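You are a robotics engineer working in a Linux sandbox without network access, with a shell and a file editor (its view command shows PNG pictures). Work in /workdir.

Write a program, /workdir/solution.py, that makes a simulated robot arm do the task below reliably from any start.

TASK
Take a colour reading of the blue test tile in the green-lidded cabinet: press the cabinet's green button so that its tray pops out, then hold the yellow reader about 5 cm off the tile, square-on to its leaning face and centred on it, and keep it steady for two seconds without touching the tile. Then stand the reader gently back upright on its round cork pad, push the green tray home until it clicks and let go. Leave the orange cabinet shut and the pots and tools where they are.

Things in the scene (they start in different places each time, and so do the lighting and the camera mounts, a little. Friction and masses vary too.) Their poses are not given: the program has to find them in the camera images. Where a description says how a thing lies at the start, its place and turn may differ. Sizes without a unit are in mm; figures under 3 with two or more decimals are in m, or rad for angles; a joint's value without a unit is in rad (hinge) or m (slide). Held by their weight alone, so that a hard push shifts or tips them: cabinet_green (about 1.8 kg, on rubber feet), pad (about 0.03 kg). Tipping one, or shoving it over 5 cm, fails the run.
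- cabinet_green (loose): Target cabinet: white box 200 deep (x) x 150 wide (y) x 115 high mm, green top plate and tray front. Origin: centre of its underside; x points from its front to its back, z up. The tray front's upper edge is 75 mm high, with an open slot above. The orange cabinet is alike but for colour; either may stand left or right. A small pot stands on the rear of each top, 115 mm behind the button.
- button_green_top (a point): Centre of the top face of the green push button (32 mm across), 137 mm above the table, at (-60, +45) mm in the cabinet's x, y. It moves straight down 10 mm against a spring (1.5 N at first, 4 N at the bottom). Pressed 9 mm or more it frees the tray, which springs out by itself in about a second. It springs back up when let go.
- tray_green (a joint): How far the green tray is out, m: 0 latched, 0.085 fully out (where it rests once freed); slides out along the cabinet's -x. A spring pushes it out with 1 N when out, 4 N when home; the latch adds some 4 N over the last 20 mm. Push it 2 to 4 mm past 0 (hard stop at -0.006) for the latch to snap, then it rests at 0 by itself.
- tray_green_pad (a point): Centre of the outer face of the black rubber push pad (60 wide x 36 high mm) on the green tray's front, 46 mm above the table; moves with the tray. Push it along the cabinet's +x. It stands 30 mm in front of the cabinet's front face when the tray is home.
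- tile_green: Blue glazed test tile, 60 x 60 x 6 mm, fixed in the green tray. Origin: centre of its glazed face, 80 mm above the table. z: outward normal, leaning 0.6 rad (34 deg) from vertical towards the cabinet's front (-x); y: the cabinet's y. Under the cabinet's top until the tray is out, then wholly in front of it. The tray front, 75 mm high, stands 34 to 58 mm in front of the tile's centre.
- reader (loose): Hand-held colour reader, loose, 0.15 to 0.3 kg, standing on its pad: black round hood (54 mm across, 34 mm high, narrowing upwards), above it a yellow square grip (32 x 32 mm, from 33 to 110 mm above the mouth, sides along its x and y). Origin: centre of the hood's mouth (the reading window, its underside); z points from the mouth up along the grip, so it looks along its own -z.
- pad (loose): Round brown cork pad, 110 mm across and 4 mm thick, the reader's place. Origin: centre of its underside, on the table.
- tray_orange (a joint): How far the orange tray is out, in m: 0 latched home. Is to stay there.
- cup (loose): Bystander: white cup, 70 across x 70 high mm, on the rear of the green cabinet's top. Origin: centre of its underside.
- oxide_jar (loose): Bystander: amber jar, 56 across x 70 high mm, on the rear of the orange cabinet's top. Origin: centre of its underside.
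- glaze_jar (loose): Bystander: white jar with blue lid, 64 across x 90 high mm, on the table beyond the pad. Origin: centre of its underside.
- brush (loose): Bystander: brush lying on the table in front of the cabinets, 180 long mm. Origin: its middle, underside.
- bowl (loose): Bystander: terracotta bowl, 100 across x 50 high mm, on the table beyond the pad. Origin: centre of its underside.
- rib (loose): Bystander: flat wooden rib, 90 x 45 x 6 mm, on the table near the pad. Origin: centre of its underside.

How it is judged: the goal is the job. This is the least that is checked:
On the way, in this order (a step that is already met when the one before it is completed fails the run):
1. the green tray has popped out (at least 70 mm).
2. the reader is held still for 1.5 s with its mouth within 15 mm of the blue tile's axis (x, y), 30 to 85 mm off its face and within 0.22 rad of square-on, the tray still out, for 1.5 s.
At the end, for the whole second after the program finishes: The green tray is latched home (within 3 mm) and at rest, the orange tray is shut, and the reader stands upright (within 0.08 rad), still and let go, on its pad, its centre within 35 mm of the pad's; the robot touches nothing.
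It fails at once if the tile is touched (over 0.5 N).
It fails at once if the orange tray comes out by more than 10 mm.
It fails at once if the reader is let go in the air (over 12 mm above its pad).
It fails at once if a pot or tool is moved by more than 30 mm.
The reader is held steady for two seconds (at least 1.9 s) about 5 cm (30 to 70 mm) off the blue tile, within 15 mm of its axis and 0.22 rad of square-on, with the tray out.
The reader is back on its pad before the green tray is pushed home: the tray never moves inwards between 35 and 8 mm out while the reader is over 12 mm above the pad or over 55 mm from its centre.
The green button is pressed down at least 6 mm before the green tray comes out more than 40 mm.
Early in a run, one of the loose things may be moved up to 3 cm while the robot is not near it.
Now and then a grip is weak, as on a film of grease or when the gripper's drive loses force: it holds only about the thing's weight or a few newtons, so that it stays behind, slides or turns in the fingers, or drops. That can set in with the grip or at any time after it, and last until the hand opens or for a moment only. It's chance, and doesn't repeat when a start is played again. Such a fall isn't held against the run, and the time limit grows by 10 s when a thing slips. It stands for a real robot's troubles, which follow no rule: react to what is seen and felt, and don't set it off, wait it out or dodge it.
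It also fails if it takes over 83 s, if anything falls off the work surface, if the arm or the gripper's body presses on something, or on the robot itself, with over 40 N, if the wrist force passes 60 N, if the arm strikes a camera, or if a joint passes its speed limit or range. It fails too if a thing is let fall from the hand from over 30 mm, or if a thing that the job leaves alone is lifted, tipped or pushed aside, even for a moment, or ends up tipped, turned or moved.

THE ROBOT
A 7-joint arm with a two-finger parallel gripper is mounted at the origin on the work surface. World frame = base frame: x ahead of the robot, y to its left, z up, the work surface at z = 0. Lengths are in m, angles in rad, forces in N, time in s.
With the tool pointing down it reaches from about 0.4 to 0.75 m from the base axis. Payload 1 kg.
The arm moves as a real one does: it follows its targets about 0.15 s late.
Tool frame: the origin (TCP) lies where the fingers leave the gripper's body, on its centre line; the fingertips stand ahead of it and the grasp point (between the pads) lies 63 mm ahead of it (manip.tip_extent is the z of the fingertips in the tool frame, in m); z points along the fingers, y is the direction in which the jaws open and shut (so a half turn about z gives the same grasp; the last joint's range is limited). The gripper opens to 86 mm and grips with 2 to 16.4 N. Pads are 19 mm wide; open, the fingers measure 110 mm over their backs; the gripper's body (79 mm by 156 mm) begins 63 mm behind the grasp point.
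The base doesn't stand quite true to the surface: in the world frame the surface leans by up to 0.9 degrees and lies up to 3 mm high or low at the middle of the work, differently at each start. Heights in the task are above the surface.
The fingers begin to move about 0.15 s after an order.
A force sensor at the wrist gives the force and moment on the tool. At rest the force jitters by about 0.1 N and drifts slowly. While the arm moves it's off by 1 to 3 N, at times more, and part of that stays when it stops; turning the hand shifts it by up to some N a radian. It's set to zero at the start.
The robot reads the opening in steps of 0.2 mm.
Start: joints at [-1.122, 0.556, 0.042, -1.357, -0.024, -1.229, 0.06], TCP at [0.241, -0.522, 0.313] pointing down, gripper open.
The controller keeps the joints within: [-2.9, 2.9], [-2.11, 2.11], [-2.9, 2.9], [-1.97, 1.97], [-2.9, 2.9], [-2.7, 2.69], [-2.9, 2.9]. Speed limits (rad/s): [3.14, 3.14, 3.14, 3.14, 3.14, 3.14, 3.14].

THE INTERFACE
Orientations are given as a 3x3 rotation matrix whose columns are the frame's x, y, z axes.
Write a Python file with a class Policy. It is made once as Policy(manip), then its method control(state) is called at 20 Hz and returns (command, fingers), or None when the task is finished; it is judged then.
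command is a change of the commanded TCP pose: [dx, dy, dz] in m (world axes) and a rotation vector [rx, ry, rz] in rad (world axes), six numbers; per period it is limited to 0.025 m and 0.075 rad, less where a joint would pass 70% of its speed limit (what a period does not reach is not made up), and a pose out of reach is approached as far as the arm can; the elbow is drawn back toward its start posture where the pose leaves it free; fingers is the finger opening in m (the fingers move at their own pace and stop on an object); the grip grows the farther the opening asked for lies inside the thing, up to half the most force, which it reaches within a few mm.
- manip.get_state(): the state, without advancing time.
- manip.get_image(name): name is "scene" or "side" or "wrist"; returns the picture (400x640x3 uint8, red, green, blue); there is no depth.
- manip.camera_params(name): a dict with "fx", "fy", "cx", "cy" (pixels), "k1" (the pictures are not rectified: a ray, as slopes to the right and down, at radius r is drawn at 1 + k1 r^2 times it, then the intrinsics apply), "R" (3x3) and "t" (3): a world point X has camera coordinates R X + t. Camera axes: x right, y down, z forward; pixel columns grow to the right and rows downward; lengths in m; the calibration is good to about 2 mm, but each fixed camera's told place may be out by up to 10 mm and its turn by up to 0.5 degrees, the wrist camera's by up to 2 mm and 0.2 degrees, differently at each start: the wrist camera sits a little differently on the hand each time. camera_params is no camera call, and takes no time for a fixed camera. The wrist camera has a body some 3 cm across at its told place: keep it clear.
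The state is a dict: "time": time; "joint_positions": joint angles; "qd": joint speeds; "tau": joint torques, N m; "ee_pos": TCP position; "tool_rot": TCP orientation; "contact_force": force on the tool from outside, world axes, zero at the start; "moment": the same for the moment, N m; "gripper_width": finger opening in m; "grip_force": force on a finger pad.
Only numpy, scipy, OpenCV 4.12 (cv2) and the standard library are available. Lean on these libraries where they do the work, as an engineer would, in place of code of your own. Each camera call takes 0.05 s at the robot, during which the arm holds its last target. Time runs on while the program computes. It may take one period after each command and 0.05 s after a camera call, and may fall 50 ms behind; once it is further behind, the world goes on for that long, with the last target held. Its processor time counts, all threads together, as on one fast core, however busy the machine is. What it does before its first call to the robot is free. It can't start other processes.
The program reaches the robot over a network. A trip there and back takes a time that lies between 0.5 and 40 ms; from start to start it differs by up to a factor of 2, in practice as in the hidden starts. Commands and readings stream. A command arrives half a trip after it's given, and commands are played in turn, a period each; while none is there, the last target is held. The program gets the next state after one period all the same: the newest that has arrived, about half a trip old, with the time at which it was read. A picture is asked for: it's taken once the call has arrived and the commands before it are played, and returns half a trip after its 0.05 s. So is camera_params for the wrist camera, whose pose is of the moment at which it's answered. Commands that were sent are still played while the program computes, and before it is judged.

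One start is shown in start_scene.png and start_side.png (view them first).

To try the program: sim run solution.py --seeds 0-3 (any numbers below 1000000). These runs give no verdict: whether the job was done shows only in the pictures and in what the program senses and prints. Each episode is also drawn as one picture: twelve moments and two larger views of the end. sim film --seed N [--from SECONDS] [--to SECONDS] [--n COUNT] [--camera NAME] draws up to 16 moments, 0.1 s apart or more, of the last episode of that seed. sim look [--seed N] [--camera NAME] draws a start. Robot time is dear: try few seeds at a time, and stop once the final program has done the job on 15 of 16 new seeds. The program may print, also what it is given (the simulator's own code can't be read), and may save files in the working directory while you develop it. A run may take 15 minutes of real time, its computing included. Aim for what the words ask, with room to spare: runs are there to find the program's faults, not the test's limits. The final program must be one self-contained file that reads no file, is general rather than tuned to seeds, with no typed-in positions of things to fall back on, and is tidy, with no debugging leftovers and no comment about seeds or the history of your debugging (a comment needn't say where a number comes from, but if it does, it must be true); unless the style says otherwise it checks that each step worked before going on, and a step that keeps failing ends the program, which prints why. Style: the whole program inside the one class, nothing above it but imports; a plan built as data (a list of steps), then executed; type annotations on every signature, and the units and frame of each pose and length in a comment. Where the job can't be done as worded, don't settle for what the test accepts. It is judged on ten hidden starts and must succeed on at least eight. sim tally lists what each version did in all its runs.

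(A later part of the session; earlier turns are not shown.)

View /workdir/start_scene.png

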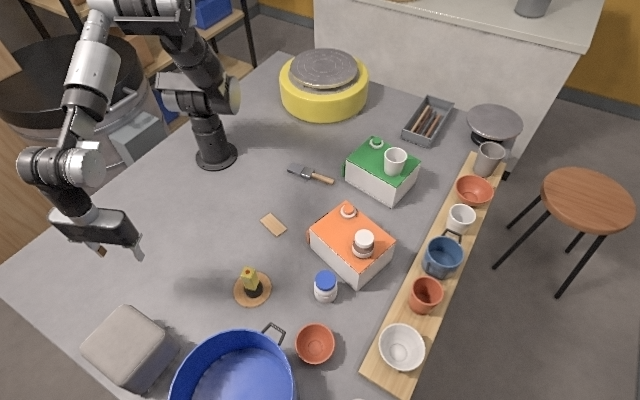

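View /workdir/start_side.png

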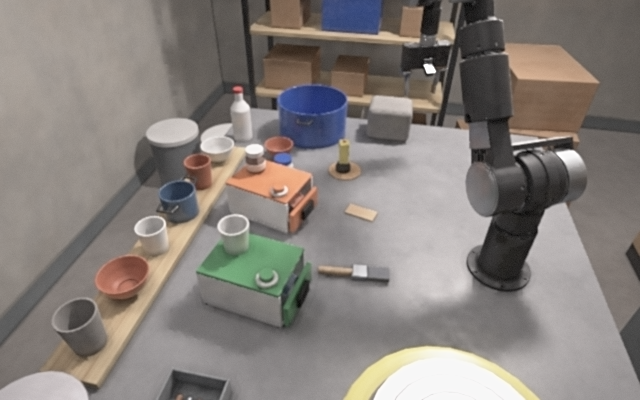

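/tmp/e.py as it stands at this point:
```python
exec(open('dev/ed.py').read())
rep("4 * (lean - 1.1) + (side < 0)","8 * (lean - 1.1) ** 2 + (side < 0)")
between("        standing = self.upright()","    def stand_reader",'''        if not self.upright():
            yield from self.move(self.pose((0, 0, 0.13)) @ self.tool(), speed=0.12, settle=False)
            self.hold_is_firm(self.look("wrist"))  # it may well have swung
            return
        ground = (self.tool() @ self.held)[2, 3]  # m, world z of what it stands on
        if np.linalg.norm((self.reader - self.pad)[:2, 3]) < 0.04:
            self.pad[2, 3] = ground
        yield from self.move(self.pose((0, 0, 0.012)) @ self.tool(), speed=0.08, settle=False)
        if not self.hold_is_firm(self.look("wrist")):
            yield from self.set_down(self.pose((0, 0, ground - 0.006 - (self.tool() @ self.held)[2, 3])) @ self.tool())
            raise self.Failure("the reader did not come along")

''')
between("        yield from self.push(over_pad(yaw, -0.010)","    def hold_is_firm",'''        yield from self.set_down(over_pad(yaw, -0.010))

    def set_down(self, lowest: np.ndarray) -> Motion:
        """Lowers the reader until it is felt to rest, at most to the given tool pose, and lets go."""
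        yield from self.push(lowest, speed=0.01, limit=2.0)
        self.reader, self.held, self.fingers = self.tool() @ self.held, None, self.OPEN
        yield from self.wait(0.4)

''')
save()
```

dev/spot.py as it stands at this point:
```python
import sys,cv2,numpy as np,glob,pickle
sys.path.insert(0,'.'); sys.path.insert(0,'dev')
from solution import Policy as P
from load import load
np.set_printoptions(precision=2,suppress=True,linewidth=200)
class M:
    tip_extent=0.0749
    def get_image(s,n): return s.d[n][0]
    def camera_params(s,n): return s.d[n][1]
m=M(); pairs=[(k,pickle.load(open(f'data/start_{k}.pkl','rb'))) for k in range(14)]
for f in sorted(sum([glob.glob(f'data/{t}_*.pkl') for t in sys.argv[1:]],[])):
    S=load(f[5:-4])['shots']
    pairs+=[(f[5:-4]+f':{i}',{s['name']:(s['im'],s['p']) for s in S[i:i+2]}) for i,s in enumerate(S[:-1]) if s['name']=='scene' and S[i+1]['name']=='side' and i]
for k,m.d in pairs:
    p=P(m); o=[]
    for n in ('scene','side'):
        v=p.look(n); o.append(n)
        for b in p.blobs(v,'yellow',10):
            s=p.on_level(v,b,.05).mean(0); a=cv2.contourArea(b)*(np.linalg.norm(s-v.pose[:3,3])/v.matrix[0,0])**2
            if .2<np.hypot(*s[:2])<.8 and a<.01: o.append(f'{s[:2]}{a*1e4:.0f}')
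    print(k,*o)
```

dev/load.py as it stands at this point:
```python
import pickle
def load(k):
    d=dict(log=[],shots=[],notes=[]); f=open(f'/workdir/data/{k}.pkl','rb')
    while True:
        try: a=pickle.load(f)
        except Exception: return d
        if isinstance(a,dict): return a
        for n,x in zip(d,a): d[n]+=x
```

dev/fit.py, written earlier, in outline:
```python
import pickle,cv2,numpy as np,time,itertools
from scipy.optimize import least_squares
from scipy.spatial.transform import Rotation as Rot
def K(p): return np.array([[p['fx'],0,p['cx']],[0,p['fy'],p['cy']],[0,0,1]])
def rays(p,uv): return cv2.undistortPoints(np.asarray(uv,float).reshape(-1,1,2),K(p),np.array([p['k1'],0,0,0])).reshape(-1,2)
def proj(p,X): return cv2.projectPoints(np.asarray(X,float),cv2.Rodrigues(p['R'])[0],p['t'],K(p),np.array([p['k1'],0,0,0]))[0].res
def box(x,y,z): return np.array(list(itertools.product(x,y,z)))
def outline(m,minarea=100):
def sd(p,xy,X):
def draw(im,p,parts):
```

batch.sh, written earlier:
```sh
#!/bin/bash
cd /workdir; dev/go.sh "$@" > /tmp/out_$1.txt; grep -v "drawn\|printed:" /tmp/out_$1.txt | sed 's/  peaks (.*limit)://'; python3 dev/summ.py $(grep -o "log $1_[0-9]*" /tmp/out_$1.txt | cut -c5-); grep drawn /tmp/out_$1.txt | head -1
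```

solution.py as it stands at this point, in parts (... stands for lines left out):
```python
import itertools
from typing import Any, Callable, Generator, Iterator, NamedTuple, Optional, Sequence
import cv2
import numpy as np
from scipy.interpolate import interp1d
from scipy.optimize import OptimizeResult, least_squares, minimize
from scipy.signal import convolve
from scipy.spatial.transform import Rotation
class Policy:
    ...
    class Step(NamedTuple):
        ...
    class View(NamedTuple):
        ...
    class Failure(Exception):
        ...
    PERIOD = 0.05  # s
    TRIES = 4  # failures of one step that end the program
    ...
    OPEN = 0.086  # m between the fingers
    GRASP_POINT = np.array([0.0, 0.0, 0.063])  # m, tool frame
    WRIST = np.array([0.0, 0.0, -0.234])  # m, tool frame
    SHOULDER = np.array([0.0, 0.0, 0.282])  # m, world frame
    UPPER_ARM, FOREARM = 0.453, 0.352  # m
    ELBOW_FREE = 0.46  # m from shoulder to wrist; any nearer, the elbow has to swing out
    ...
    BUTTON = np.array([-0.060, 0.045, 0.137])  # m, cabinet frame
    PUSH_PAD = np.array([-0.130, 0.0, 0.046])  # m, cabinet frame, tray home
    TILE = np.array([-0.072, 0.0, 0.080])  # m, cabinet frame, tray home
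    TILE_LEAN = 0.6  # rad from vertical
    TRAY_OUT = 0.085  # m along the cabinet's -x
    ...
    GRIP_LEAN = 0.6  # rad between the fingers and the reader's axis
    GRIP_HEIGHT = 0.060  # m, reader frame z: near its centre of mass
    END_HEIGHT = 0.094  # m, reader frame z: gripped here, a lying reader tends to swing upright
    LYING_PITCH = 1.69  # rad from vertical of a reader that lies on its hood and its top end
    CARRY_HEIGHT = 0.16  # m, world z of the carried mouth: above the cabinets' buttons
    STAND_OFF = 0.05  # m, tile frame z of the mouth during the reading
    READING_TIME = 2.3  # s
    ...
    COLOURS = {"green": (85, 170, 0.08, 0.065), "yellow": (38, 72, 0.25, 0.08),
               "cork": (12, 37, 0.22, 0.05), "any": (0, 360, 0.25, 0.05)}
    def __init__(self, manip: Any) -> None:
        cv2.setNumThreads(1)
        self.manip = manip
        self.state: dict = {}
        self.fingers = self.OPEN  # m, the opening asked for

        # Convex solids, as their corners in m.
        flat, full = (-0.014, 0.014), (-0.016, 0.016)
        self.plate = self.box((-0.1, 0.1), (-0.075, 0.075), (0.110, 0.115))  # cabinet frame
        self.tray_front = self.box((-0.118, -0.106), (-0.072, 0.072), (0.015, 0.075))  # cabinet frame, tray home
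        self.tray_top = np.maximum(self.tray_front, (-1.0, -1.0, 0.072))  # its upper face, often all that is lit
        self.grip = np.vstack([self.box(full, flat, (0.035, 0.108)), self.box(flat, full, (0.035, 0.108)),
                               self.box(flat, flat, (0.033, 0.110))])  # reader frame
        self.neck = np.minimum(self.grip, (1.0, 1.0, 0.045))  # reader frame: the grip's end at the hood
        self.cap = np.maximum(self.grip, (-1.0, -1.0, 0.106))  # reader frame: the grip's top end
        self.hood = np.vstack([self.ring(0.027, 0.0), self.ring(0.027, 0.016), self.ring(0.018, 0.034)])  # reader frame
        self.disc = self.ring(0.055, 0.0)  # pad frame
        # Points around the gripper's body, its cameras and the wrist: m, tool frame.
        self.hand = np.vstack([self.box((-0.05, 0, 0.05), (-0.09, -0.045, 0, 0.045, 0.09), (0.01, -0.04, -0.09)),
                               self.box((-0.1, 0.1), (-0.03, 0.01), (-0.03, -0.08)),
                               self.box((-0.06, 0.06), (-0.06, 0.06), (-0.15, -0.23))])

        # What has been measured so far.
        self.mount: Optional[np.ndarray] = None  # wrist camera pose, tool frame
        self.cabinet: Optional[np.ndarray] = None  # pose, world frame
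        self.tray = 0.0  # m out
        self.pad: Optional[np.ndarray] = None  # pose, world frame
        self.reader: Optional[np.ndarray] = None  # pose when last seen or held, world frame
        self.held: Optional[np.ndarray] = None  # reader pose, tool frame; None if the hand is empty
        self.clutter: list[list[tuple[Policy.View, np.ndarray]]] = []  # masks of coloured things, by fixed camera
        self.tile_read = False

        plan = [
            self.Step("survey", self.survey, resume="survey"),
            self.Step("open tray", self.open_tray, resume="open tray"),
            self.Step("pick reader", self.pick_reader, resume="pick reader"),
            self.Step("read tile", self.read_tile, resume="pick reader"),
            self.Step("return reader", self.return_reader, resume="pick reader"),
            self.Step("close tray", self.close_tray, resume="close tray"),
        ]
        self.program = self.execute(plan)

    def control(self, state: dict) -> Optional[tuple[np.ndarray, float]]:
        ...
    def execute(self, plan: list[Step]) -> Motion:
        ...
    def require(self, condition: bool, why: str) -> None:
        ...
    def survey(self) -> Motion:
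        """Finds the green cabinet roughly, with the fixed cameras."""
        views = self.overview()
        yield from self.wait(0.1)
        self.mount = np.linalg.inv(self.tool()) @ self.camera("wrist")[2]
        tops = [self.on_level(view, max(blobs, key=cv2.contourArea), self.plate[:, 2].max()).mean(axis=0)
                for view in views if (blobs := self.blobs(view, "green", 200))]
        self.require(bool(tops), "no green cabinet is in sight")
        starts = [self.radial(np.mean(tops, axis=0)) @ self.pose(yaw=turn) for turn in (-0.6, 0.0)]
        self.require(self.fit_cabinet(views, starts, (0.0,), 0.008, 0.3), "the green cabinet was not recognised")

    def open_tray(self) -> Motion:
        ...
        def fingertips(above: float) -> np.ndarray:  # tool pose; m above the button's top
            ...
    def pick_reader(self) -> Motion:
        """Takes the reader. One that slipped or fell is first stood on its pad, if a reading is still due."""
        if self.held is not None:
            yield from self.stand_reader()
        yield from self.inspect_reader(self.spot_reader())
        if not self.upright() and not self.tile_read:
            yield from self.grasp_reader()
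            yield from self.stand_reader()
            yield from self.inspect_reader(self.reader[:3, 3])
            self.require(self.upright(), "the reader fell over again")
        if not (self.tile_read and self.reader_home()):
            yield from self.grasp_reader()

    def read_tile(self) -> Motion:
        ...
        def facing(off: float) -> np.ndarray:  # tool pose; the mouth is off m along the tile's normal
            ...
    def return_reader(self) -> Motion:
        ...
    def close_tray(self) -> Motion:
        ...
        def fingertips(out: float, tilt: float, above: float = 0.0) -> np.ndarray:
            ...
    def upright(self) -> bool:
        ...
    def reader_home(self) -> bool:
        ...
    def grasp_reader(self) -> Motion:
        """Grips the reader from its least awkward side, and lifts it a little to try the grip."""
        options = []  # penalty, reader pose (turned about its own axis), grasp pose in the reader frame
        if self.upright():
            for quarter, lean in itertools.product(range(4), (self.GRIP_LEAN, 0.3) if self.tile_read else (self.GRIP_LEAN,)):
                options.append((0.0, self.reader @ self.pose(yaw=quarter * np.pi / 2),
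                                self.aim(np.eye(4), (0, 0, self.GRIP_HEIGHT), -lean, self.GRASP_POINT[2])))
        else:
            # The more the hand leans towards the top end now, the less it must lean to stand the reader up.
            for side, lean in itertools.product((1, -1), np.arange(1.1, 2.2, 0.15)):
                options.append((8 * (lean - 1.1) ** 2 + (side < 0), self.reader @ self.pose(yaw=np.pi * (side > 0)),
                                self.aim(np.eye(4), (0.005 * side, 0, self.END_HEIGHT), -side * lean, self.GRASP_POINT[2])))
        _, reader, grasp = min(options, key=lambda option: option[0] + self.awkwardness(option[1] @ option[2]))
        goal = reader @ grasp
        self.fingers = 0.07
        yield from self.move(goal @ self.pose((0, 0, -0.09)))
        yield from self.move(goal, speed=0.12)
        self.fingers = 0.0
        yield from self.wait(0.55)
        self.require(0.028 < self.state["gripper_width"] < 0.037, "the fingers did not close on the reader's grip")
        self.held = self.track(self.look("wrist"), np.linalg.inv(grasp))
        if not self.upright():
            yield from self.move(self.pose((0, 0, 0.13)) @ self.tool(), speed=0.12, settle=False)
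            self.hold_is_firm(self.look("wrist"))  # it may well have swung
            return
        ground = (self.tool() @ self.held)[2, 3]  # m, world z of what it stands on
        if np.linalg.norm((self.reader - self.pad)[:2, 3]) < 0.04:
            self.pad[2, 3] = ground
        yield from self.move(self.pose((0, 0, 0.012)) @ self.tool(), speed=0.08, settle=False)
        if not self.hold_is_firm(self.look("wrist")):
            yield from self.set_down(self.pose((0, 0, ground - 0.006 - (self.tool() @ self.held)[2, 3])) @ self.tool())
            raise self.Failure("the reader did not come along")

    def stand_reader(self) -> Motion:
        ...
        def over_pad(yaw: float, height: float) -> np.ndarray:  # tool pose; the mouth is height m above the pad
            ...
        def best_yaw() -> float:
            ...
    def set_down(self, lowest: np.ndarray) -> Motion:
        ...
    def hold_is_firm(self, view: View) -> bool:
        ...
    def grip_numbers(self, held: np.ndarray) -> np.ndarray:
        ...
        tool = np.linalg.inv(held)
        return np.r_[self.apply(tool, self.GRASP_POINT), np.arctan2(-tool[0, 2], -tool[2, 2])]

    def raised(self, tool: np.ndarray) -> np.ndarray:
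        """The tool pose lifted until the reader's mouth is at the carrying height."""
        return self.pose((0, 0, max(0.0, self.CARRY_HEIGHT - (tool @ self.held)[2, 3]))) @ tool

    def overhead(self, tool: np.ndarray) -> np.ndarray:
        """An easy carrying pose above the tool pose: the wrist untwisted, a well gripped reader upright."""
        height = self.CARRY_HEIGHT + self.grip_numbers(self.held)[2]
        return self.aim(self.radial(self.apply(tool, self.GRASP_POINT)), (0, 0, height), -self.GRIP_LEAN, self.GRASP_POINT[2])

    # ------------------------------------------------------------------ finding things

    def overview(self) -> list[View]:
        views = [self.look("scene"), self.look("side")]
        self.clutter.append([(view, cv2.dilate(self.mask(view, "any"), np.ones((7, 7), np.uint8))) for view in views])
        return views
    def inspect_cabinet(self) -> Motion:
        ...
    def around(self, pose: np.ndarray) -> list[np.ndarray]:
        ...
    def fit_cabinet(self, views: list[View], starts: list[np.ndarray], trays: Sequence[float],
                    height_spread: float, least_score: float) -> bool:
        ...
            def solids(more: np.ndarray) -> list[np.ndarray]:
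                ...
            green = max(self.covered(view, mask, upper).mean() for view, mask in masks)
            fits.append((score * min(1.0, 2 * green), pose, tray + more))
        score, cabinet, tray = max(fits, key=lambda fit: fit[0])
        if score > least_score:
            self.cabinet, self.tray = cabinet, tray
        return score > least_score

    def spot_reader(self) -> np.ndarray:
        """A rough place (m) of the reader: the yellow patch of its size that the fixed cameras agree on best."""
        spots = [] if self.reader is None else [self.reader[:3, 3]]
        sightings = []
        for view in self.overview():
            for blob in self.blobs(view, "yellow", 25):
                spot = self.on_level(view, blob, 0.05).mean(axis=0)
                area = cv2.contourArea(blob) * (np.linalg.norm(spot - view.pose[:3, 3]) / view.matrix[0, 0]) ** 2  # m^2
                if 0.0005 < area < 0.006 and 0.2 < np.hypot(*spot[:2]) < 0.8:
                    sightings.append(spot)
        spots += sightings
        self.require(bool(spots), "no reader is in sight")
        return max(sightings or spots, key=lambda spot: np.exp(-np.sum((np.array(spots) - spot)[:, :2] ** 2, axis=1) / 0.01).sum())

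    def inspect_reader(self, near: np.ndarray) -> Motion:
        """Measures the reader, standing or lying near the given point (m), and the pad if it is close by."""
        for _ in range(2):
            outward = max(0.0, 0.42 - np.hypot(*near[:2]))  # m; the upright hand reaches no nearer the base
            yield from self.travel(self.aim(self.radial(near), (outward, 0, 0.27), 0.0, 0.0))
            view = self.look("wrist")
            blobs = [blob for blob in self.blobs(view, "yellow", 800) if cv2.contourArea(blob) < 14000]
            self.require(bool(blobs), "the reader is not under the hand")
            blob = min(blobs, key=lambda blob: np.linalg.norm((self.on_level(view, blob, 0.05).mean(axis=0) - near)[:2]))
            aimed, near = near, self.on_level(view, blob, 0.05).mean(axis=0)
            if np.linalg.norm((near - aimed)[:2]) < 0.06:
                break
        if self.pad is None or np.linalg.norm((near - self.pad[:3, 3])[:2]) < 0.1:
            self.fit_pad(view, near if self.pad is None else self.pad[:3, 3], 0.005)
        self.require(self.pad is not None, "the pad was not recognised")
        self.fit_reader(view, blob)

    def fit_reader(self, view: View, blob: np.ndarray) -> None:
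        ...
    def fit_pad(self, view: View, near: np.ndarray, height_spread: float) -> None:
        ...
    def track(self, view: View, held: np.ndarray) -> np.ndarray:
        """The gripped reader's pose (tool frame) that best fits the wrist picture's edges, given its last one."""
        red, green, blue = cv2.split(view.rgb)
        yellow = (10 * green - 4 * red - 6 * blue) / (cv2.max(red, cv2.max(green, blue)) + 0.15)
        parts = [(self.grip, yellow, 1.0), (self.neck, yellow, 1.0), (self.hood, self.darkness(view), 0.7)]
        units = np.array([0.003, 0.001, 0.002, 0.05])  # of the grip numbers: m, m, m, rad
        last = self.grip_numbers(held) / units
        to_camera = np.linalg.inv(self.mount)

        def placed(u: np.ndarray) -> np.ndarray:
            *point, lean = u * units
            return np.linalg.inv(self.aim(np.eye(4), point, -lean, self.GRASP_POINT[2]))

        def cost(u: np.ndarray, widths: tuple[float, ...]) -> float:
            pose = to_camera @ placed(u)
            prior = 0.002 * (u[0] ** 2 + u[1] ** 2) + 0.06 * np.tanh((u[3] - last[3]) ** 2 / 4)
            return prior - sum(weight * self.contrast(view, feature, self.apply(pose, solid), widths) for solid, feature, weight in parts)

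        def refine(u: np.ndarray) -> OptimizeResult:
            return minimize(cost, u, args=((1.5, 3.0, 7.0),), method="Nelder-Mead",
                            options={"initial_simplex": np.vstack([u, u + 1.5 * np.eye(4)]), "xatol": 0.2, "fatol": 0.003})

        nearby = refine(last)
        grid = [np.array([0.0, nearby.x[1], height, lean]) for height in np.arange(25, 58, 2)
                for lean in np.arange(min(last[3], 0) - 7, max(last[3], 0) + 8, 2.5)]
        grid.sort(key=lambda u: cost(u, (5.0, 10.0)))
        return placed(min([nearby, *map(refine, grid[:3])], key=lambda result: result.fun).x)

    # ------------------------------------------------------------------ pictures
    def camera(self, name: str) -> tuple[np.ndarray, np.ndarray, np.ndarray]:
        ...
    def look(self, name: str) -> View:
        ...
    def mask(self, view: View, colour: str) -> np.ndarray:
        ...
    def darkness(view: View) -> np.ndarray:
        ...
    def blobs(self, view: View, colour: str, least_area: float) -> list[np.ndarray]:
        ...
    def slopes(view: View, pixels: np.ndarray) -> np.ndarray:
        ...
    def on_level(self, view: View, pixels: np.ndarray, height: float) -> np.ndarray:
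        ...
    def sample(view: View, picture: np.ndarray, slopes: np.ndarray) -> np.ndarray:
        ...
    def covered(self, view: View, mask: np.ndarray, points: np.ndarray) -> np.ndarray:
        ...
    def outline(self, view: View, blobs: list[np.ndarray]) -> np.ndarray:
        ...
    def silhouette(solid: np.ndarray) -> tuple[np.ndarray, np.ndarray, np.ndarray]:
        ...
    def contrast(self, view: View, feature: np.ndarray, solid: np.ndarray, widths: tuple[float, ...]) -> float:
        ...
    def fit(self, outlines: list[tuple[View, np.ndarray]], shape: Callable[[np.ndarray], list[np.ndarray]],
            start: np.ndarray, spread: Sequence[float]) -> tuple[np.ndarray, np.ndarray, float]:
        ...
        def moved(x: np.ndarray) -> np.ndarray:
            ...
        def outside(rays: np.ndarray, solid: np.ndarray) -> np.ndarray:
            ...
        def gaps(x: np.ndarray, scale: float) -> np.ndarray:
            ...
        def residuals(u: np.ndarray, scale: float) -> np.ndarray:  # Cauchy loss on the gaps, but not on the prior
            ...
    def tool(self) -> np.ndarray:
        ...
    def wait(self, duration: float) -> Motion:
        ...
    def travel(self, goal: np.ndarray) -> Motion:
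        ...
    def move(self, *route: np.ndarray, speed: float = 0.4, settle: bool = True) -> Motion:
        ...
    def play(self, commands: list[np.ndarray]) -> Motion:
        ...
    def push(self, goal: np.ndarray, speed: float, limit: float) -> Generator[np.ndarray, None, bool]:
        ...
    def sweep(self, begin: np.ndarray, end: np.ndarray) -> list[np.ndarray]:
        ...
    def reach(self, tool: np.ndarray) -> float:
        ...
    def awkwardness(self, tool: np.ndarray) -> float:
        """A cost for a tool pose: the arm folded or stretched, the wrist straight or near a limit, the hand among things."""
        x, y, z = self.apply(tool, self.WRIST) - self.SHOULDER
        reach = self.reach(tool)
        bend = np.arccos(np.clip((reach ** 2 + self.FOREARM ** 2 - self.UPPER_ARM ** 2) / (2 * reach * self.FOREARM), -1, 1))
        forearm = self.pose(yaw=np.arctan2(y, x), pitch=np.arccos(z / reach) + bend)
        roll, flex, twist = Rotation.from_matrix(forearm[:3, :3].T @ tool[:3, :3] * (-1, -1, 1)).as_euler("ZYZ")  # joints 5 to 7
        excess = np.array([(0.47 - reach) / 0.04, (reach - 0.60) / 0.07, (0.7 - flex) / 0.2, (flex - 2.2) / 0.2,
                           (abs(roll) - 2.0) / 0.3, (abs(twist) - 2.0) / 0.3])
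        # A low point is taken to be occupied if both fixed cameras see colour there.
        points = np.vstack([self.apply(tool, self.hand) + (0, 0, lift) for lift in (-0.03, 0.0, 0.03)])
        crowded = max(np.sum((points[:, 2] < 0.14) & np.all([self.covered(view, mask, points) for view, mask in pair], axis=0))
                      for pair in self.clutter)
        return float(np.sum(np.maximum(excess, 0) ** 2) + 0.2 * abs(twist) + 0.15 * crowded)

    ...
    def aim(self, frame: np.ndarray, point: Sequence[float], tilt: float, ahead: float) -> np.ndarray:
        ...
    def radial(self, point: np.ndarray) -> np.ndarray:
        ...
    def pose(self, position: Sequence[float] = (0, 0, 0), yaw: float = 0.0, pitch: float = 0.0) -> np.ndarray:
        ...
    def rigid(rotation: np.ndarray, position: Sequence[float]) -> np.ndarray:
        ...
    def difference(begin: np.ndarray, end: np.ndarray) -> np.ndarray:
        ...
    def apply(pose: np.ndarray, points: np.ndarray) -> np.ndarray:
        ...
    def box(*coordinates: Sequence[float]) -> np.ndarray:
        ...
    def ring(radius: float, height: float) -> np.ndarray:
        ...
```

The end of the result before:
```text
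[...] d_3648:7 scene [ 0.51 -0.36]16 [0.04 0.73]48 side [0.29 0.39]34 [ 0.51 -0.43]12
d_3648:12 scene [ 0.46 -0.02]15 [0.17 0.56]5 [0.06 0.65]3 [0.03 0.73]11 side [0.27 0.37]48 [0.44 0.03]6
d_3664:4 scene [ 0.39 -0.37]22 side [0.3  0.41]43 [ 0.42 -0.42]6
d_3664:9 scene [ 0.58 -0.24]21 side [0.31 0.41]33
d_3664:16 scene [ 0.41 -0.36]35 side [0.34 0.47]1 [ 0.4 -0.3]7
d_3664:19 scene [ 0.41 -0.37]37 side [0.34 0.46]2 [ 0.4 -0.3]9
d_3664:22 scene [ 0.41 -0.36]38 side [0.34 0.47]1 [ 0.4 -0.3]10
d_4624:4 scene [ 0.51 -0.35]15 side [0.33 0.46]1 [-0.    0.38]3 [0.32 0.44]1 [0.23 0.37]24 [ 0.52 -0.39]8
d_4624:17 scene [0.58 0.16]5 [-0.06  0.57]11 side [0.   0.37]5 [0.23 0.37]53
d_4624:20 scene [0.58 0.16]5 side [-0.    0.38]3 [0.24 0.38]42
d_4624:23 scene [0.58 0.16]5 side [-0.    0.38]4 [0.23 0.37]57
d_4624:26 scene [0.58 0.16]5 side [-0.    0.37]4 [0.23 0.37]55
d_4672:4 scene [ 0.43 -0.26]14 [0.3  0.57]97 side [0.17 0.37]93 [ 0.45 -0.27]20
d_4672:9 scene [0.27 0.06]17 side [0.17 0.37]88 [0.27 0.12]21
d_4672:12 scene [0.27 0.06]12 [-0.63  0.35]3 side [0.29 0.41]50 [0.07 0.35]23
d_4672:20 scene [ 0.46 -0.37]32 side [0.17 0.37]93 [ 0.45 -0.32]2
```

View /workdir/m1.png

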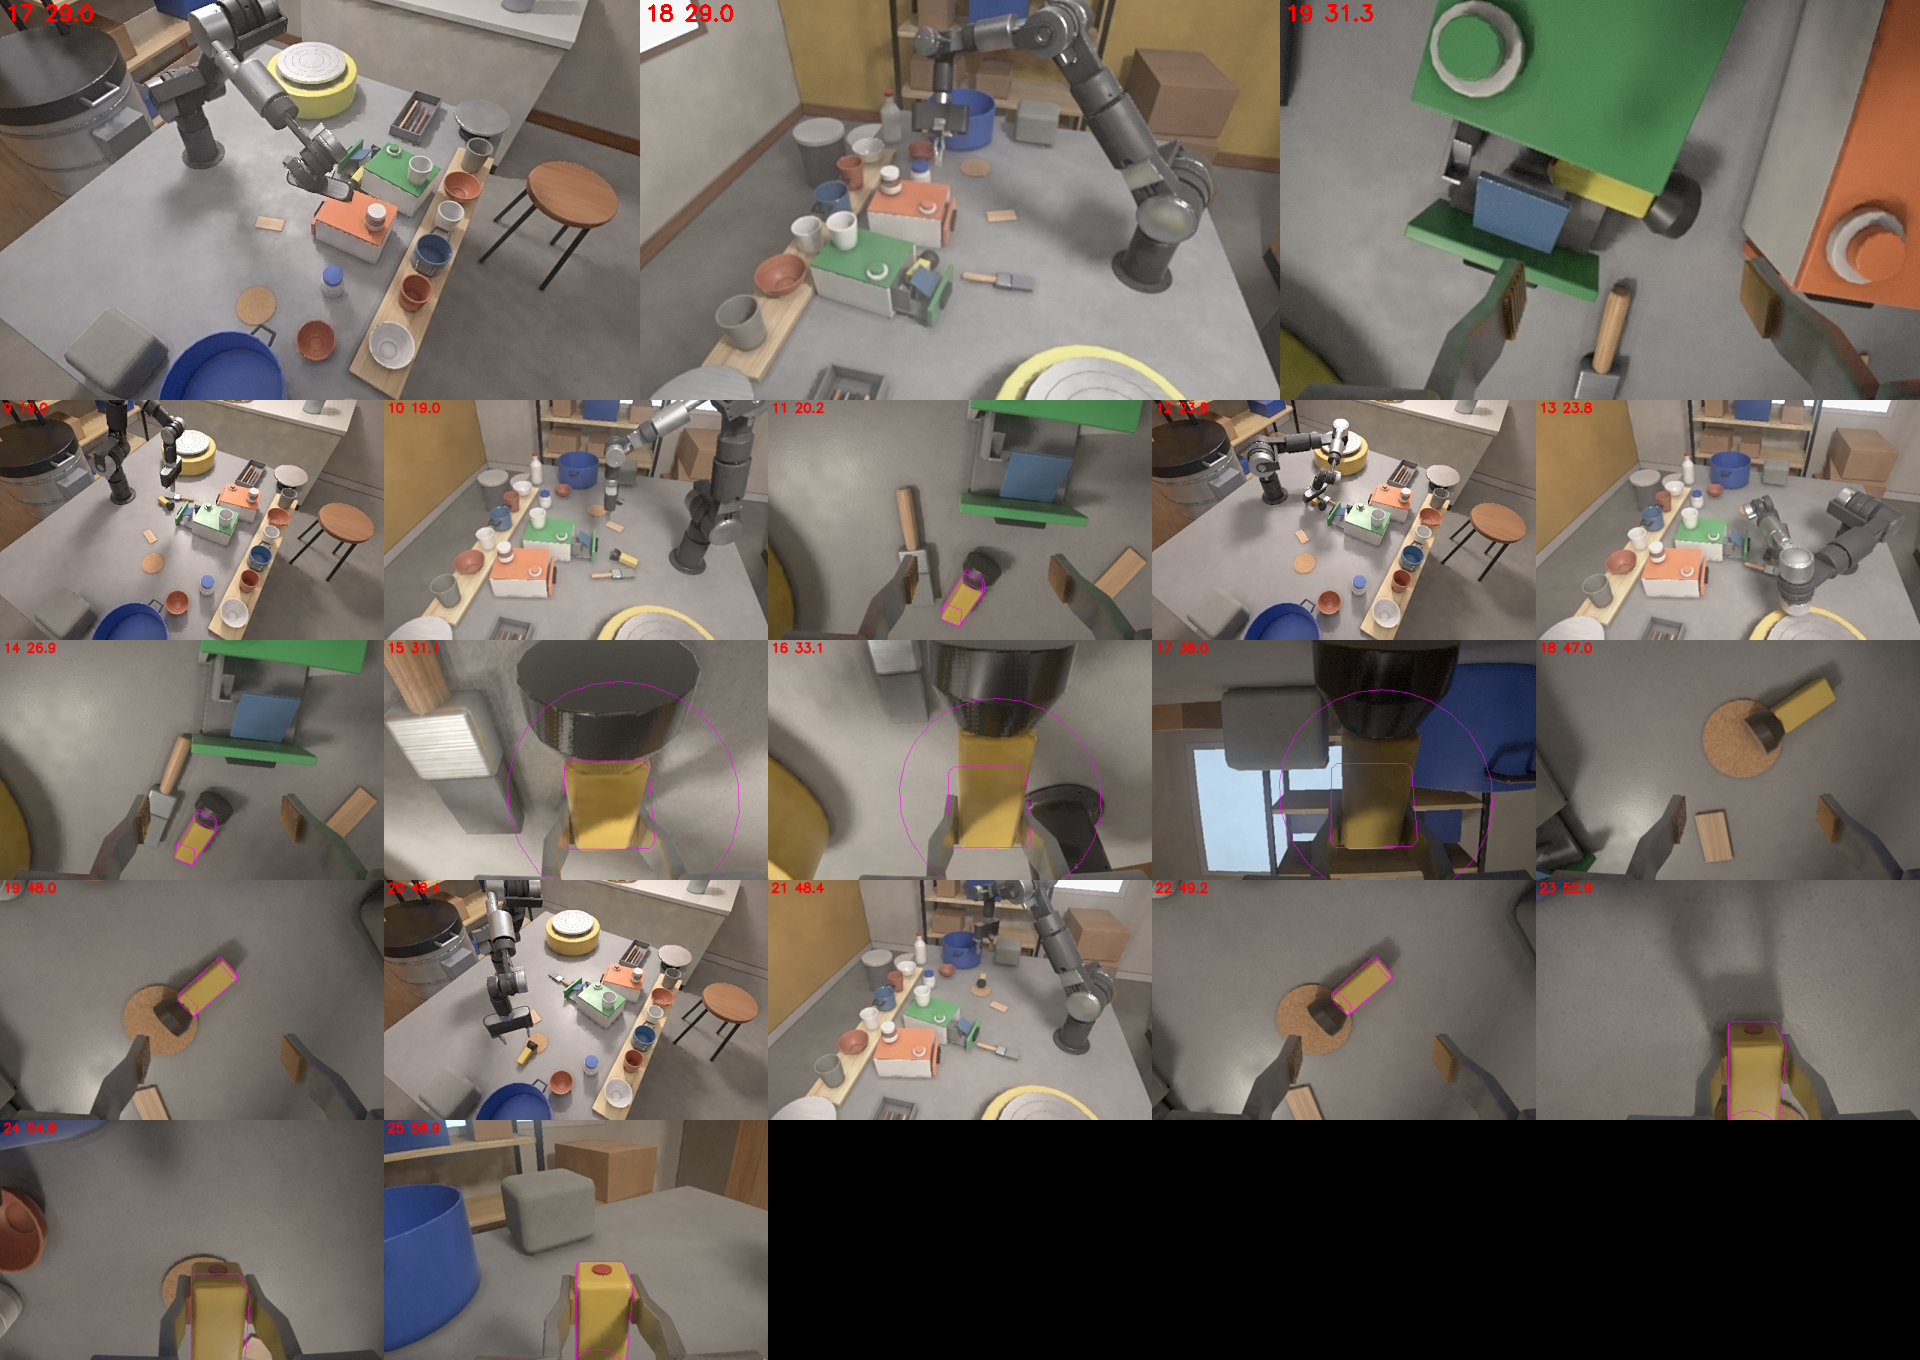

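```bash
cd /workdir; cat > /tmp/e.py <<'E'
exec(open('dev/ed.py').read())
between("    def spot_reader","    def inspect_reader",'''    def spot_reader(self) -> np.ndarray:
        """A rough place (m) of the reader: the yellow patch most like it, best if both fixed cameras see it."""
        sightings = []  # camera, place, likeness
        for camera, view in enumerate(self.overview()):
            for blob in self.blobs(view, "yellow", 15):
                spot = self.on_level(view, blob, 0.05).mean(axis=0)
                pixel = np.linalg.norm(spot - view.pose[:3, 3]) / view.matrix[0, 0]  # m
                area, length = cv2.contourArea(blob) * pixel ** 2, 2 * cv2.minEnclosingCircle(blob)[1] * pixel
                if area < 0.005 and length < 0.12 and 0.15 < np.hypot(*spot[:2]) < 0.8 and spot[0] > 0:
                    sightings.append((camera, spot, min(area / 0.002, 0.5)))
        if not sightings:
            self.require(self.reader is not None, "no reader is in sight")
            return self.reader[:3, 3]

        def belief(sighting: tuple[int, np.ndarray, float]) -> float:
            camera, spot, likeness = sighting
            twice = any(other != camera and np.linalg.norm(place - spot) < 0.09 for other, place, _ in sightings)
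            return likeness + twice - (0.0 if self.reader is None else np.linalg.norm((self.reader[:3, 3] - spot)[:2]))

        return max(sightings, key=belief)[1]

''')
rep('''0.008, 0.3), "the green cabinet was not recognised")
''','''0.008, 0.3), "the green cabinet was not recognised")
        self.reader = self.pose(self.spot_reader(views))
''')
rep("def spot_reader(self)","def spot_reader(self, views: list[View])"); rep("enumerate(self.overview())","enumerate(views)"); rep("self.spot_reader())","self.spot_reader(self.overview()))")
rep('"""Finds the green cabinet roughly, with','"""Finds the green cabinet and the reader roughly, with')
rep('''for height in np.arange(25, 58, 2)
                for lean in np.arange(min(last[3], 0) - 7, max(last[3], 0) + 8, 2.5)]''','''for height in np.arange(last[2] - 4, 58, 2)
                for lean in np.arange(min(last[3], -5), max(last[3], 19) + 1, 2.5)]''')
rep("        nearby = refine(last)\n","        # Its weight draws the reader outwards, and turns it towards the vertical.\n        nearby = refine(last)\n")
rep("self.box((-0.06, 0.06), (-0.06, 0.06), (-0.15, -0.23))","self.box((-0.07, 0, 0.07), (-0.09, 0, 0.09), (-0.15, -0.2, -0.25, -0.3))")
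rep("0.15 * crowded","0.25 * crowded")
between("        goal = reader @ grasp","        ground = ",'''        goal = reader @ grasp
        self.require(self.reach(goal) > 0.37, "the reader lies too near the base")
        self.fingers = 0.07
        yield from self.move(goal @ self.pose((0, 0, -0.09)))
        if self.upright():
            yield from self.move(goal, speed=0.12)
        else:
            yield from self.move(goal @ self.pose((0, 0, -0.02)), speed=0.12)
            yield from self.push(goal, speed=0.03, limit=4.0)
        self.fingers = 0.0
        yield from self.wait(0.55)
        self.require(0.028 < self.state["gripper_width"] < 0.037, "the fingers did not close on the reader's grip")
        self.held = np.linalg.inv(grasp)
        if not self.upright():
            yield from self.move(self.pose((0, 0, 0.13)) @ self.tool(), speed=0.12, settle=False)
            self.hold_is_firm(self.look("wrist"))  # it may well have swung
            return
        self.held = self.track(self.look("wrist"), self.held)
''')
rep("(0.005 * side, 0, self.END_HEIGHT)","(0.008 * side, 0, self.END_HEIGHT)")
between("    def overhead(","    # -------",'''    def overhead(self, tool: np.ndarray) -> np.ndarray:
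        """An easy carrying pose over the tool pose, a little nearer the base: the wrist untwisted, a well gripped reader upright."""
        above = (-0.045, 0, self.CARRY_HEIGHT + self.grip_numbers(self.held)[2])  # m, in the radial frame
        return self.aim(self.radial(self.apply(tool, self.GRASP_POINT)), above, -self.GRIP_LEAN, self.GRASP_POINT[2])

''')
save()
E
python3 /tmp/e.py
cat >> dev/spot.py <<'E'
print([(k,P(m).spot_reader([P(m).look('scene'),P(m).look('side')])[:2].round(2).tolist()) for k,m.d in pairs])
E
python3 dev/spot.py c d | tail -1
cat > dev/trk2.py <<'E'
import sys,cv2,numpy as np,time
sys.path.insert(0,'.'); sys.path.insert(0,'dev')
from solution import Policy as P
from load import load
from fit import proj
np.set_printoptions(precision=2,suppress=True,linewidth=170)
class M:
    tip_extent=0.0749
    def get_image(s,n): return s.s['im']
    def camera_params(s,n): return s.s['p']
m=M(); p=P(m); ims=[]
for key,idx,l0 in (('d_3648',[16,17],1.85),('d_3664',[13,14],-1.7),('d_4672',[16,17],2.15),('d_4672',[24,25],-1.55)):
    d=load(key)
    for i in idx:
        m.s=s=d['shots'][i]; v=p.look('wrist'); p.mount=s['mount']
        h0=np.linalg.inv(p.aim(np.eye(4),(0.005*np.sign(l0),0,.094),-l0,.063)); h=p.track(v,h0)
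        print(key,i,p.grip_numbers(h)*[1e3,1e3,1e3,1])
        im=s['im'][...,::-1].copy(); T=v.pose@np.linalg.inv(p.mount)@h
        for X in (p.grip,p.hood): cv2.polylines(im,[cv2.convexHull(proj(s['p'],p.apply(T,X)).round().astype('i4'))],True,(255,0,255),1)
        ims.append(im[:,240:480])
cv2.imwrite('m1.png',np.hstack(ims))
E
python3 dev/trk2.py; dev/batch.sh e 16-27
```

View /workdir/m1.png

```text
[(0, [0.47, -0.31]), (1, [0.48, -0.29]), (2, [0.5, -0.29]), (3, [0.51, -0.28]), (4, [0.5, -0.3]), (5, [0.39, -0.34]), (6, [0.52, -0.21]), (7, [0.51, -0.36]), (8, [0.43, -0.26]), (9, [0.51, -0.36]), (10, [0.56, -0.32]), (11, [0.39, -0.37]), (12, [0.47, -0.21]), (13, [0.45, -0.19]), ('c_0:4', [0.45, -0.19]), ('c_2656:4', [0.47, -0.21]), ('c_3648:4', [0.51, -0.36]), ('c_3664:4', [0.39, -0.37]), ('c_3776:4', [0.56, -0.32]), ('c_4624:4', [0.51, -0.36]), ('c_4672:4', [0.43, -0.26]), ('c_9456:4', [0.43, -0.41]), ('d_3648:4', [0.51, -0.36]), ('d_3648:7', [0.51, -0.36]), ('d_3648:12', [0.46, -0.02]), ('d_3664:4', [0.39, -0.37]), ('d_3664:9', [0.58, -0.24]), ('d_3664:16', [0.41, -0.36]), ('d_3664:19', [0.41, -0.37]), ('d_3664:22', [0.41, -0.36]), ('d_4624:4', [0.51, -0.35]), ('d_4624:17', [0.58, 0.16]), ('d_4624:20', [0.58, 0.16]), ('d_4624:23', [0.58, 0.16]), ('d_4624:26', [0.58, 0.16]), ('d_4672:4', [0.43, -0.26]), ('d_4672:9', [0.27, 0.06]), ('d_4672:12', [0.27, 0.06]), ('d_4672:20', [0.46, -0.37])]
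d_3648 16 [ 1.99 -1.9  97.01  1.02]
d_3648 17 [ 2.09 -1.94 97.81  1.01]
d_3664 13 [  4.33  -0.52 100.53  -0.42]
d_3664 14 [-7.49 -0.43 99.18 -1.69]
d_4672 16 [ -0.97  -0.44 101.2    1.88]
d_4672 17 [  0.32  -0.66 100.13   1.9 ]
d_4672 24 [ 0.42 -0.49 99.82 -1.63]
d_4672 25 [-5.68  0.1  94.41 -1.55]
seed 16: ran (50.15 s, 2.91 s of it while the program computed)
 {'wrist_N': 11.64, 'joint_speed': 0.39}
    log e_8736
    7.0 s: 'open tray' failed: the green cabinet was not recognised.
    34.5 s: 'close tray' failed: the green cabinet was not recognised.
    46.2 s: 'close tray' failed: the green cabinet was not recognised.
    47.4 s: 'close tray' failed: the green cabinet was not recognised.
    Done after 48.6 s.
seed 17: ran (49.25 s, 2.29 s of it while the program computed)
 {'wrist_N': 12.89, 'joint_speed': 0.36}
    log e_3264
    Done after 47.7 s.
seed 18: ran (54.43 s, 2.54 s of it while the program computed)
 {'wrist_N': 12.5, 'joint_speed': 0.4}
    log e_2752
    43.6 s: 'close tray' failed: the tray did not latch.
    Done after 53.0 s.
seed 19: ran (64.76 s, 2.97 s of it while the program computed)
 {'wrist_N': 13.81, 'joint_speed': 0.38}
    log e_112
    16.2 s: 'pick reader' failed: the reader did not come along.
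    24.5 s: 'pick reader' failed: the reader did not come along.
    Done after 63.3 s.
seed 20: ran (43.75 s, 2.5 s of it while the program computed)
 {'wrist_N': 11.27, 'joint_speed': 0.35}
    log e_6320
    Done after 42.3 s.
seed 21: ran (55.57 s, 2.78 s of it while the program computed)
 {'wrist_N': 12.63, 'joint_speed': 0.34}
    log e_1744
    45.0 s: 'close tray' failed: the tray did not latch.
    Done after 54.1 s.
seed 22: ran (42.03 s, 2.45 s of it while the program computed)
 {'wrist_N': 13.25, 'joint_speed': 0.38}
    log e_8688
    Done after 40.5 s.
seed 23: ran (58.49 s, 2.58 s of it while the program computed)
 {'wrist_N': 11.61, 'joint_speed': 0.36}
    log e_8160
    47.8 s: 'close tray' failed: the tray did not latch.
    Done after 57.0 s.
seed 24: ran (45.12 s, 2.47 s of it while the program computed)
 {'wrist_N': 11.57, 'joint_speed': 0.39}
    log e_9616
    Done after 43.6 s.
seed 25: ran (47.24 s, 2.38 s of it while the program computed)
 {'wrist_N': 12.6, 'joint_speed': 0.35}
    log e_7856
    Done after 45.8 s.
seed 26: ran (47.07 s, 2.48 s of it while the program computed)
 {'wrist_N': 11.54, 'joint_speed': 0.35}
    log e_400
    Done after 45.6 s.
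seed 27: ran (42.88 s, 2.36 s of it while the program computed)
 {'wrist_N': 10.76, 'joint_speed': 0.37}
    log e_2144
    Done after 41.4 s.
12 run
## e_8736 7.5 open tray 8.2 pick reader 16.0 read tile 24.1 return reader 32.9 close tray 35.0 close tray 46.7 close tray 47.9 close tray | q3 -0.89 0.41 q4max -1.36 q6max -0.52 q7 -0.55 0.76
  cab [582  53   0]-0.04/0.61 [584  52   0]-0.04/0.58 [584  53   0]-0.04/0.63 [585  53   0]-0.04/0.96 [585  51   0]-0.04/0.59 [584  53   0]-0.04/0.80 [587  56   0]-0.05/0.59 [587  55  -1]-0.05/0.59 [587  54   0]-0.05/1.00
  hold 1,59,0.61 0,59,0.67 1,59,0.62 2,60,0.62 2,60,0.62 2,60,0.62 2,60,0.62 2,59,0.62 2,60,0.62 1,59,0.61 3,60,0.63
  pad [ 363.9 -212.7    6.7]/1.00 [ 367.4 -213.7    6.9]/0.79 [ 363.3 -212.7    5.7]/0.62
  reader [ 375.4 -217.4    6.8] tilt 0.00/1.00,1.00,1.00,0.47,0.41 [ 363.8 -215.6    6.3] tilt 0.01/1.00,1.00,1.00,0.29,0.64
## e_3264 8.0 pick reader 16.6 read tile 26.2 return reader 36.8 close tray | q3 -0.2 0.59 q4max -1.32 q6max -0.45 q7 -0.01 1.68
  cab [623 181   5]-0.03/1.00 [622 180   4]-0.03/0.84 [623 184   4]-0.03/0.67 [620 180   3]-0.03/0.83 [628 180   2]-0.03/1.00
  hold 1,62,0.63 1,62,0.61 1,62,0.61 1,63,0.59 2,63,0.60 1,62,0.59 1,63,0.60 1,62,0.59 1,62,0.59 1,62,0.59 1,62,0.62
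  pad [ 440.8 -416.5    1. ]/0.65 [ 436.4 -418.9   -1.5]/0.77 [ 439.7 -415.9    0.3]/0.62
  reader [ 432.3 -417.6    0.3] tilt 0.01/0.92,0.90,0.92,0.39,0.50 [ 435.9 -416.8    0.7] tilt 0.01/0.84,0.85,0.84,0.27,0.31
## e_2752 6.8 pick reader 15.3 read tile 23.3 return reader 33.1 close tray 44.0 close tray | q3 -0.18 0.52 q4max -1.16 q6max -0.43 q7 -0.19 1.41
  cab [ 637 -136    3]-0.14/1.00 [ 639 -135    4]-0.14/0.85 [ 641 -133    4]-0.14/0.97 [ 638 -135    3]-0.14/0.85 [ 664 -139    3]-0.14/0.83 [ 664 -139    4]-0.13/0.85 [ 664 -139    3]-0.13/1.00
  hold 1,61,0.60 1,61,0.59 1,61,0.60 1,61,0.60 1,61,0.59 1,61,0.59 1,61,0.59 1,61,0.60 1,61,0.59 1,61,0.60 1,61,0.60
  pad [ 459.2 -409.2    3.6]/0.65 [ 457.6 -413.5    3.7]/0.73 [ 457.9 -409.8    4.4]/0.61
  reader [ 448.8 -405.5    3.5] tilt 0.01/0.95,0.94,0.95,0.55,0.43 [ 452.6 -411.6    5. ] tilt 0.01/0.82,0.82,0.81,0.29,0.30
## e_112 6.7 pick reader 16.5 pick reader 24.8 pick reader 31.7 read tile 40.1 return reader 50.4 close tray | q3 -1.47 0.4 q4max -1.22 q6max -0.86 q7 -1.0 0.93
  cab [558 -13  -3]-0.15/1.00 [559 -14  -2]-0.15/0.85 [562 -12  -2]-0.15/1.00 [558 -14  -2]-0.15/0.84 [561 -11  -1]-0.14/1.00
  hold 4,63,0.61 3,75,0.59 3,59,0.63 3,71,0.63 2,59,0.61 0,58,0.68 3,59,0.62 2,58,0.61 2,59,0.62 2,58,0.62 2,58,0.61 2,59,0.62 2,58,0.61 2,58,0.62 2,58,0.62
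  pad [ 390.1 -295.8   -0.6]/0.60 [ 387.2 -297.4   -1.8]/0.64 [ 387.2 -297.2   -1.9]/0.64 [ 390.  -300.5   -2.2]/0.72 [ 387.6 -297.1   -2.1]/0.59
  reader [ 378.3 -307.7   -0.3] tilt 0.00/1.00,1.00,1.00,0.49,0.69 [ 376.7 -307.5   -2.6] tilt 0.01/0.75,0.75,0.74,0.39,0.34 [ 373.6 -308.3   -3. ] tilt 0.01/0.73,0.75,0.73,0.33,0.27 [ 383.1 -300.3   -3.4] tilt 0.01/0.77,0.77,0.77,0.24,0.65
## e_6320 6.9 pick reader 15.2 read tile 22.5 return reader 31.9 close tray | q3 -0.28 0.39 q4max -1.28 q6max -0.46 q7 -1.22 1.32
  cab [ 626 -171    3]0.02/1.00 [ 628 -171    3]0.02/0.84 [ 629 -171    3]0.02/0.78 [ 626 -171    2]0.02/0.85 [ 628 -170    2]0.02/1.00
  hold 7,61,0.60 8,61,0.59 7,60,0.61 7,61,0.59 7,61,0.59 8,61,0.59 7,61,0.58 8,61,0.59 7,61,0.60 7,61,0.59 8,61,0.60
  pad [ 405.9 -447.8    4.8]/0.63 [ 403.2 -452.1    5.7]/0.80 [ 403.6 -448.     4.9]/0.64
  reader [ 404.1 -445.4    5.7] tilt 0.01/1.00,1.00,1.00,0.51,0.63 [ 398.8 -448.1    4.8] tilt 0.01/0.93,0.95,0.95,0.24,0.53
## e_1744 7.9 pick reader 15.8 read tile 24.3 return reader 33.7 close tray 45.5 close tray | q3 -0.21 0.32 q4max -1.08 q6max -0.6 q7 -0.79 0.88
  cab [642 282  -4]-0.13/0.93 [643 282  -3]-0.13/0.86 [645 285  -2]-0.13/0.79 [643 280  -3]-0.14/0.86 [668 279  -5]-0.13/0.84 [668 278  -4]-0.12/0.85 [668 278  -5]-0.13/1.00
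  hold 7,60,0.62 6,61,0.65 6,63,0.58 6,63,0.59 7,63,0.60 7,63,0.60 7,63,0.60 6,62,0.60 6,62,0.60 6,63,0.59 7,62,0.62
  pad [ 414.6 -232.5    7.5]/0.63 [ 414.3 -234.8    6.1]/0.81 [ 413.8 -233.2    7.9]/0.62
  reader [ 413.8 -227.8    6.9] tilt 0.01/0.87,0.87,0.88,0.33,0.32 [ 411.3 -232.9    6.9] tilt 0.00/1.00,1.00,1.00,0.39,0.70
## e_8688 7.2 pick reader 13.8 read tile 21.1 return reader 29.0 close tray | q3 -0.54 0.3 q4max -1.16 q6max -0.45 q7 -0.55 0.25
  cab [612  48  -2]0.07/1.00 [613  47  -1]0.07/0.87 [613  49  -2]0.07/0.89 [613  49  -1]0.07/0.88 [616  49  -1]0.07/1.00
  hold 7,61,0.62 6,61,0.64 7,62,0.58 8,63,0.59 8,63,0.59 8,63,0.59 8,63,0.59 8,63,0.60 8,63,0.59 7,62,0.61
  pad [ 396.7 -288.3    3.4]/0.62 [ 394.1 -288.5    2.7]/0.78 [ 397.6 -288.5    3.9]/0.64
  reader [ 394.9 -295.3    2.8] tilt 0.00/1.00,1.00,1.00,0.32,0.33 [ 398.2 -286.8    3.2] tilt 0.00/1.00,1.00,0.35,0.21,0.22
## e_8160 7.7 pick reader 17.1 read tile 26.3 return reader 36.7 close tray 48.3 close tray | q3 -0.16 0.66 q4max -1.2 q6max -0.51 q7 0.02 1.47
  cab [664 159   3]-0.13/1.00 [663 160   3]-0.12/0.86 [663 160   3]-0.13/0.63 [661 160   2]-0.12/0.87 [686 158   1]-0.13/0.87 [686 157   2]-0.13/0.87 [686 157   2]-0.13/1.00
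  hold 2,63,0.62 2,63,0.70 0,62,0.61 0,62,0.60 1,63,0.60 1,62,0.61 1,62,0.61 1,63,0.60 1,63,0.61 0,62,0.60 1,62,0.63
  pad [ 498.3 -396.     8.5]/0.68 [ 496.5 -399.5    8.1]/0.77 [ 497.9 -396.5   10.5]/0.64
  reader [ 487.  -392.     9.3] tilt 0.01/1.00,1.00,1.00,0.24,0.35 [ 493.5 -397.8   10.9] tilt 0.01/0.87,0.87,0.87,0.30,0.30
## e_9616 7.2 pick reader 16.5 read tile 23.9 return reader 33.5 close tray | q3 -0.31 0.39 q4max -1.21 q6max -0.5 q7 -1.44 1.45
  cab [686 -97   2]0.02/1.00 [686 -96   1]0.02/0.87 [686 -92   1]0.02/0.59 [684 -96   0]0.02/0.87 [686 -95   0]0.02/1.00
  hold 5,62,0.60 6,63,0.60 7,63,0.62 7,62,0.61 6,62,0.61 6,62,0.61 6,62,0.61 7,62,0.62 7,62,0.62 7,62,0.62 7,62,0.62
  pad [ 491.6 -402.2   -0.8]/0.62 [ 486.3 -408.1   -3.1]/0.80 [ 490.6 -402.6   -1. ]/0.64
  reader [ 494.2 -404.    -0.8] tilt 0.00/0.98,0.98,0.98,0.54,0.56 [ 485.9 -403.3   -1.9] tilt 0.01/0.99,0.99,0.99,0.18,0.23
## e_7856 7.5 pick reader 17.4 read tile 25.9 return reader 35.4 close tray | q3 -0.4 0.31 q4max -1.08 q6max -0.38 q7 -1.68 0.55
  cab [643 170  -2]-0.03/1.00 [642 169  -2]-0.03/0.85 [642 172  -2]-0.03/0.69 [641 170  -3]-0.03/0.86 [641 170  -4]-0.03/1.00
  hold 8,61,0.58 9,61,0.57 9,62,0.59 9,62,0.60 8,61,0.59 8,61,0.59 8,62,0.59 9,62,0.60 9,62,0.59 10,62,0.59
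  pad [ 517.  -384.     5.2]/0.61 [ 510.3 -385.8    3.7]/0.76 [ 516.7 -384.9    5.4]/0.62
  reader [ 514.6 -391.6    4.6] tilt 0.01/0.84,0.84,0.84,0.28,0.38 [ 515.5 -378.1    4.5] tilt 0.00/0.89,0.89,0.89,0.36,0.71
## e_400 7.5 pick reader 15.5 read tile 23.9 return reader 34.1 close tray | q3 -0.45 0.34 q4max -1.2 q6max -0.42 q7 -1.26 0.61
  cab [624 290  -8]0.09/1.00 [625 290  -6]0.09/0.84 [627 291  -5]0.09/1.00 [625 292  -6]0.09/0.84 [624 291  -7]0.09/1.00
  hold 8,58,0.60 8,58,0.60 7,58,0.58 8,59,0.59 8,59,0.58 8,59,0.59 8,59,0.59 8,59,0.58 9,59,0.60 8,59,0.61 7,58,0.61
  pad [ 490.5 -268.8    1.5]/0.66 [ 485.1 -274.8    1.9]/0.76 [ 489.2 -271.6    2.3]/0.64
  reader [ 483.3 -258.7    0.3] tilt 0.00/0.97,0.97,0.97,0.23,0.36 [ 487. -267.    1.] tilt 0.01/1.00,1.00,1.00,0.25,0.61
## e_2144 6.4 pick reader 14.3 read tile 21.6 return reader 31.3 close tray | q3 -0.4 0.28 q4max -1.36 q6max -0.43 q7 -1.3 1.23
  cab [ 627 -100    0]-0.05/1.00 [ 627 -100    1]-0.05/0.89 [628 -97   1]-0.05/0.84 [ 625 -101    0]-0.05/0.89 [628 -99   0]-0.05/1.00
  hold 6,64,0.62 7,65,0.61 5,65,0.57 5,65,0.59 6,65,0.59 6,65,0.60 6,65,0.60 6,65,0.60 5,65,0.59 5,65,0.60 6,64,0.62
  pad [ 404.2 -370.5    1.7]/0.63 [ 402.5 -371.9   -0.4]/0.79 [ 400.8 -372.7    1.9]/0.65
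  reader [ 407.9 -362.9    3.2] tilt 0.01/1.00,1.00,1.00,0.49,0.63 [ 396.8 -373.     1.9] tilt 0.01/1.00,1.00,1.00,0.22,0.34
seed 16 drawn, picture: /workdir/pics/film_51_16.png
```

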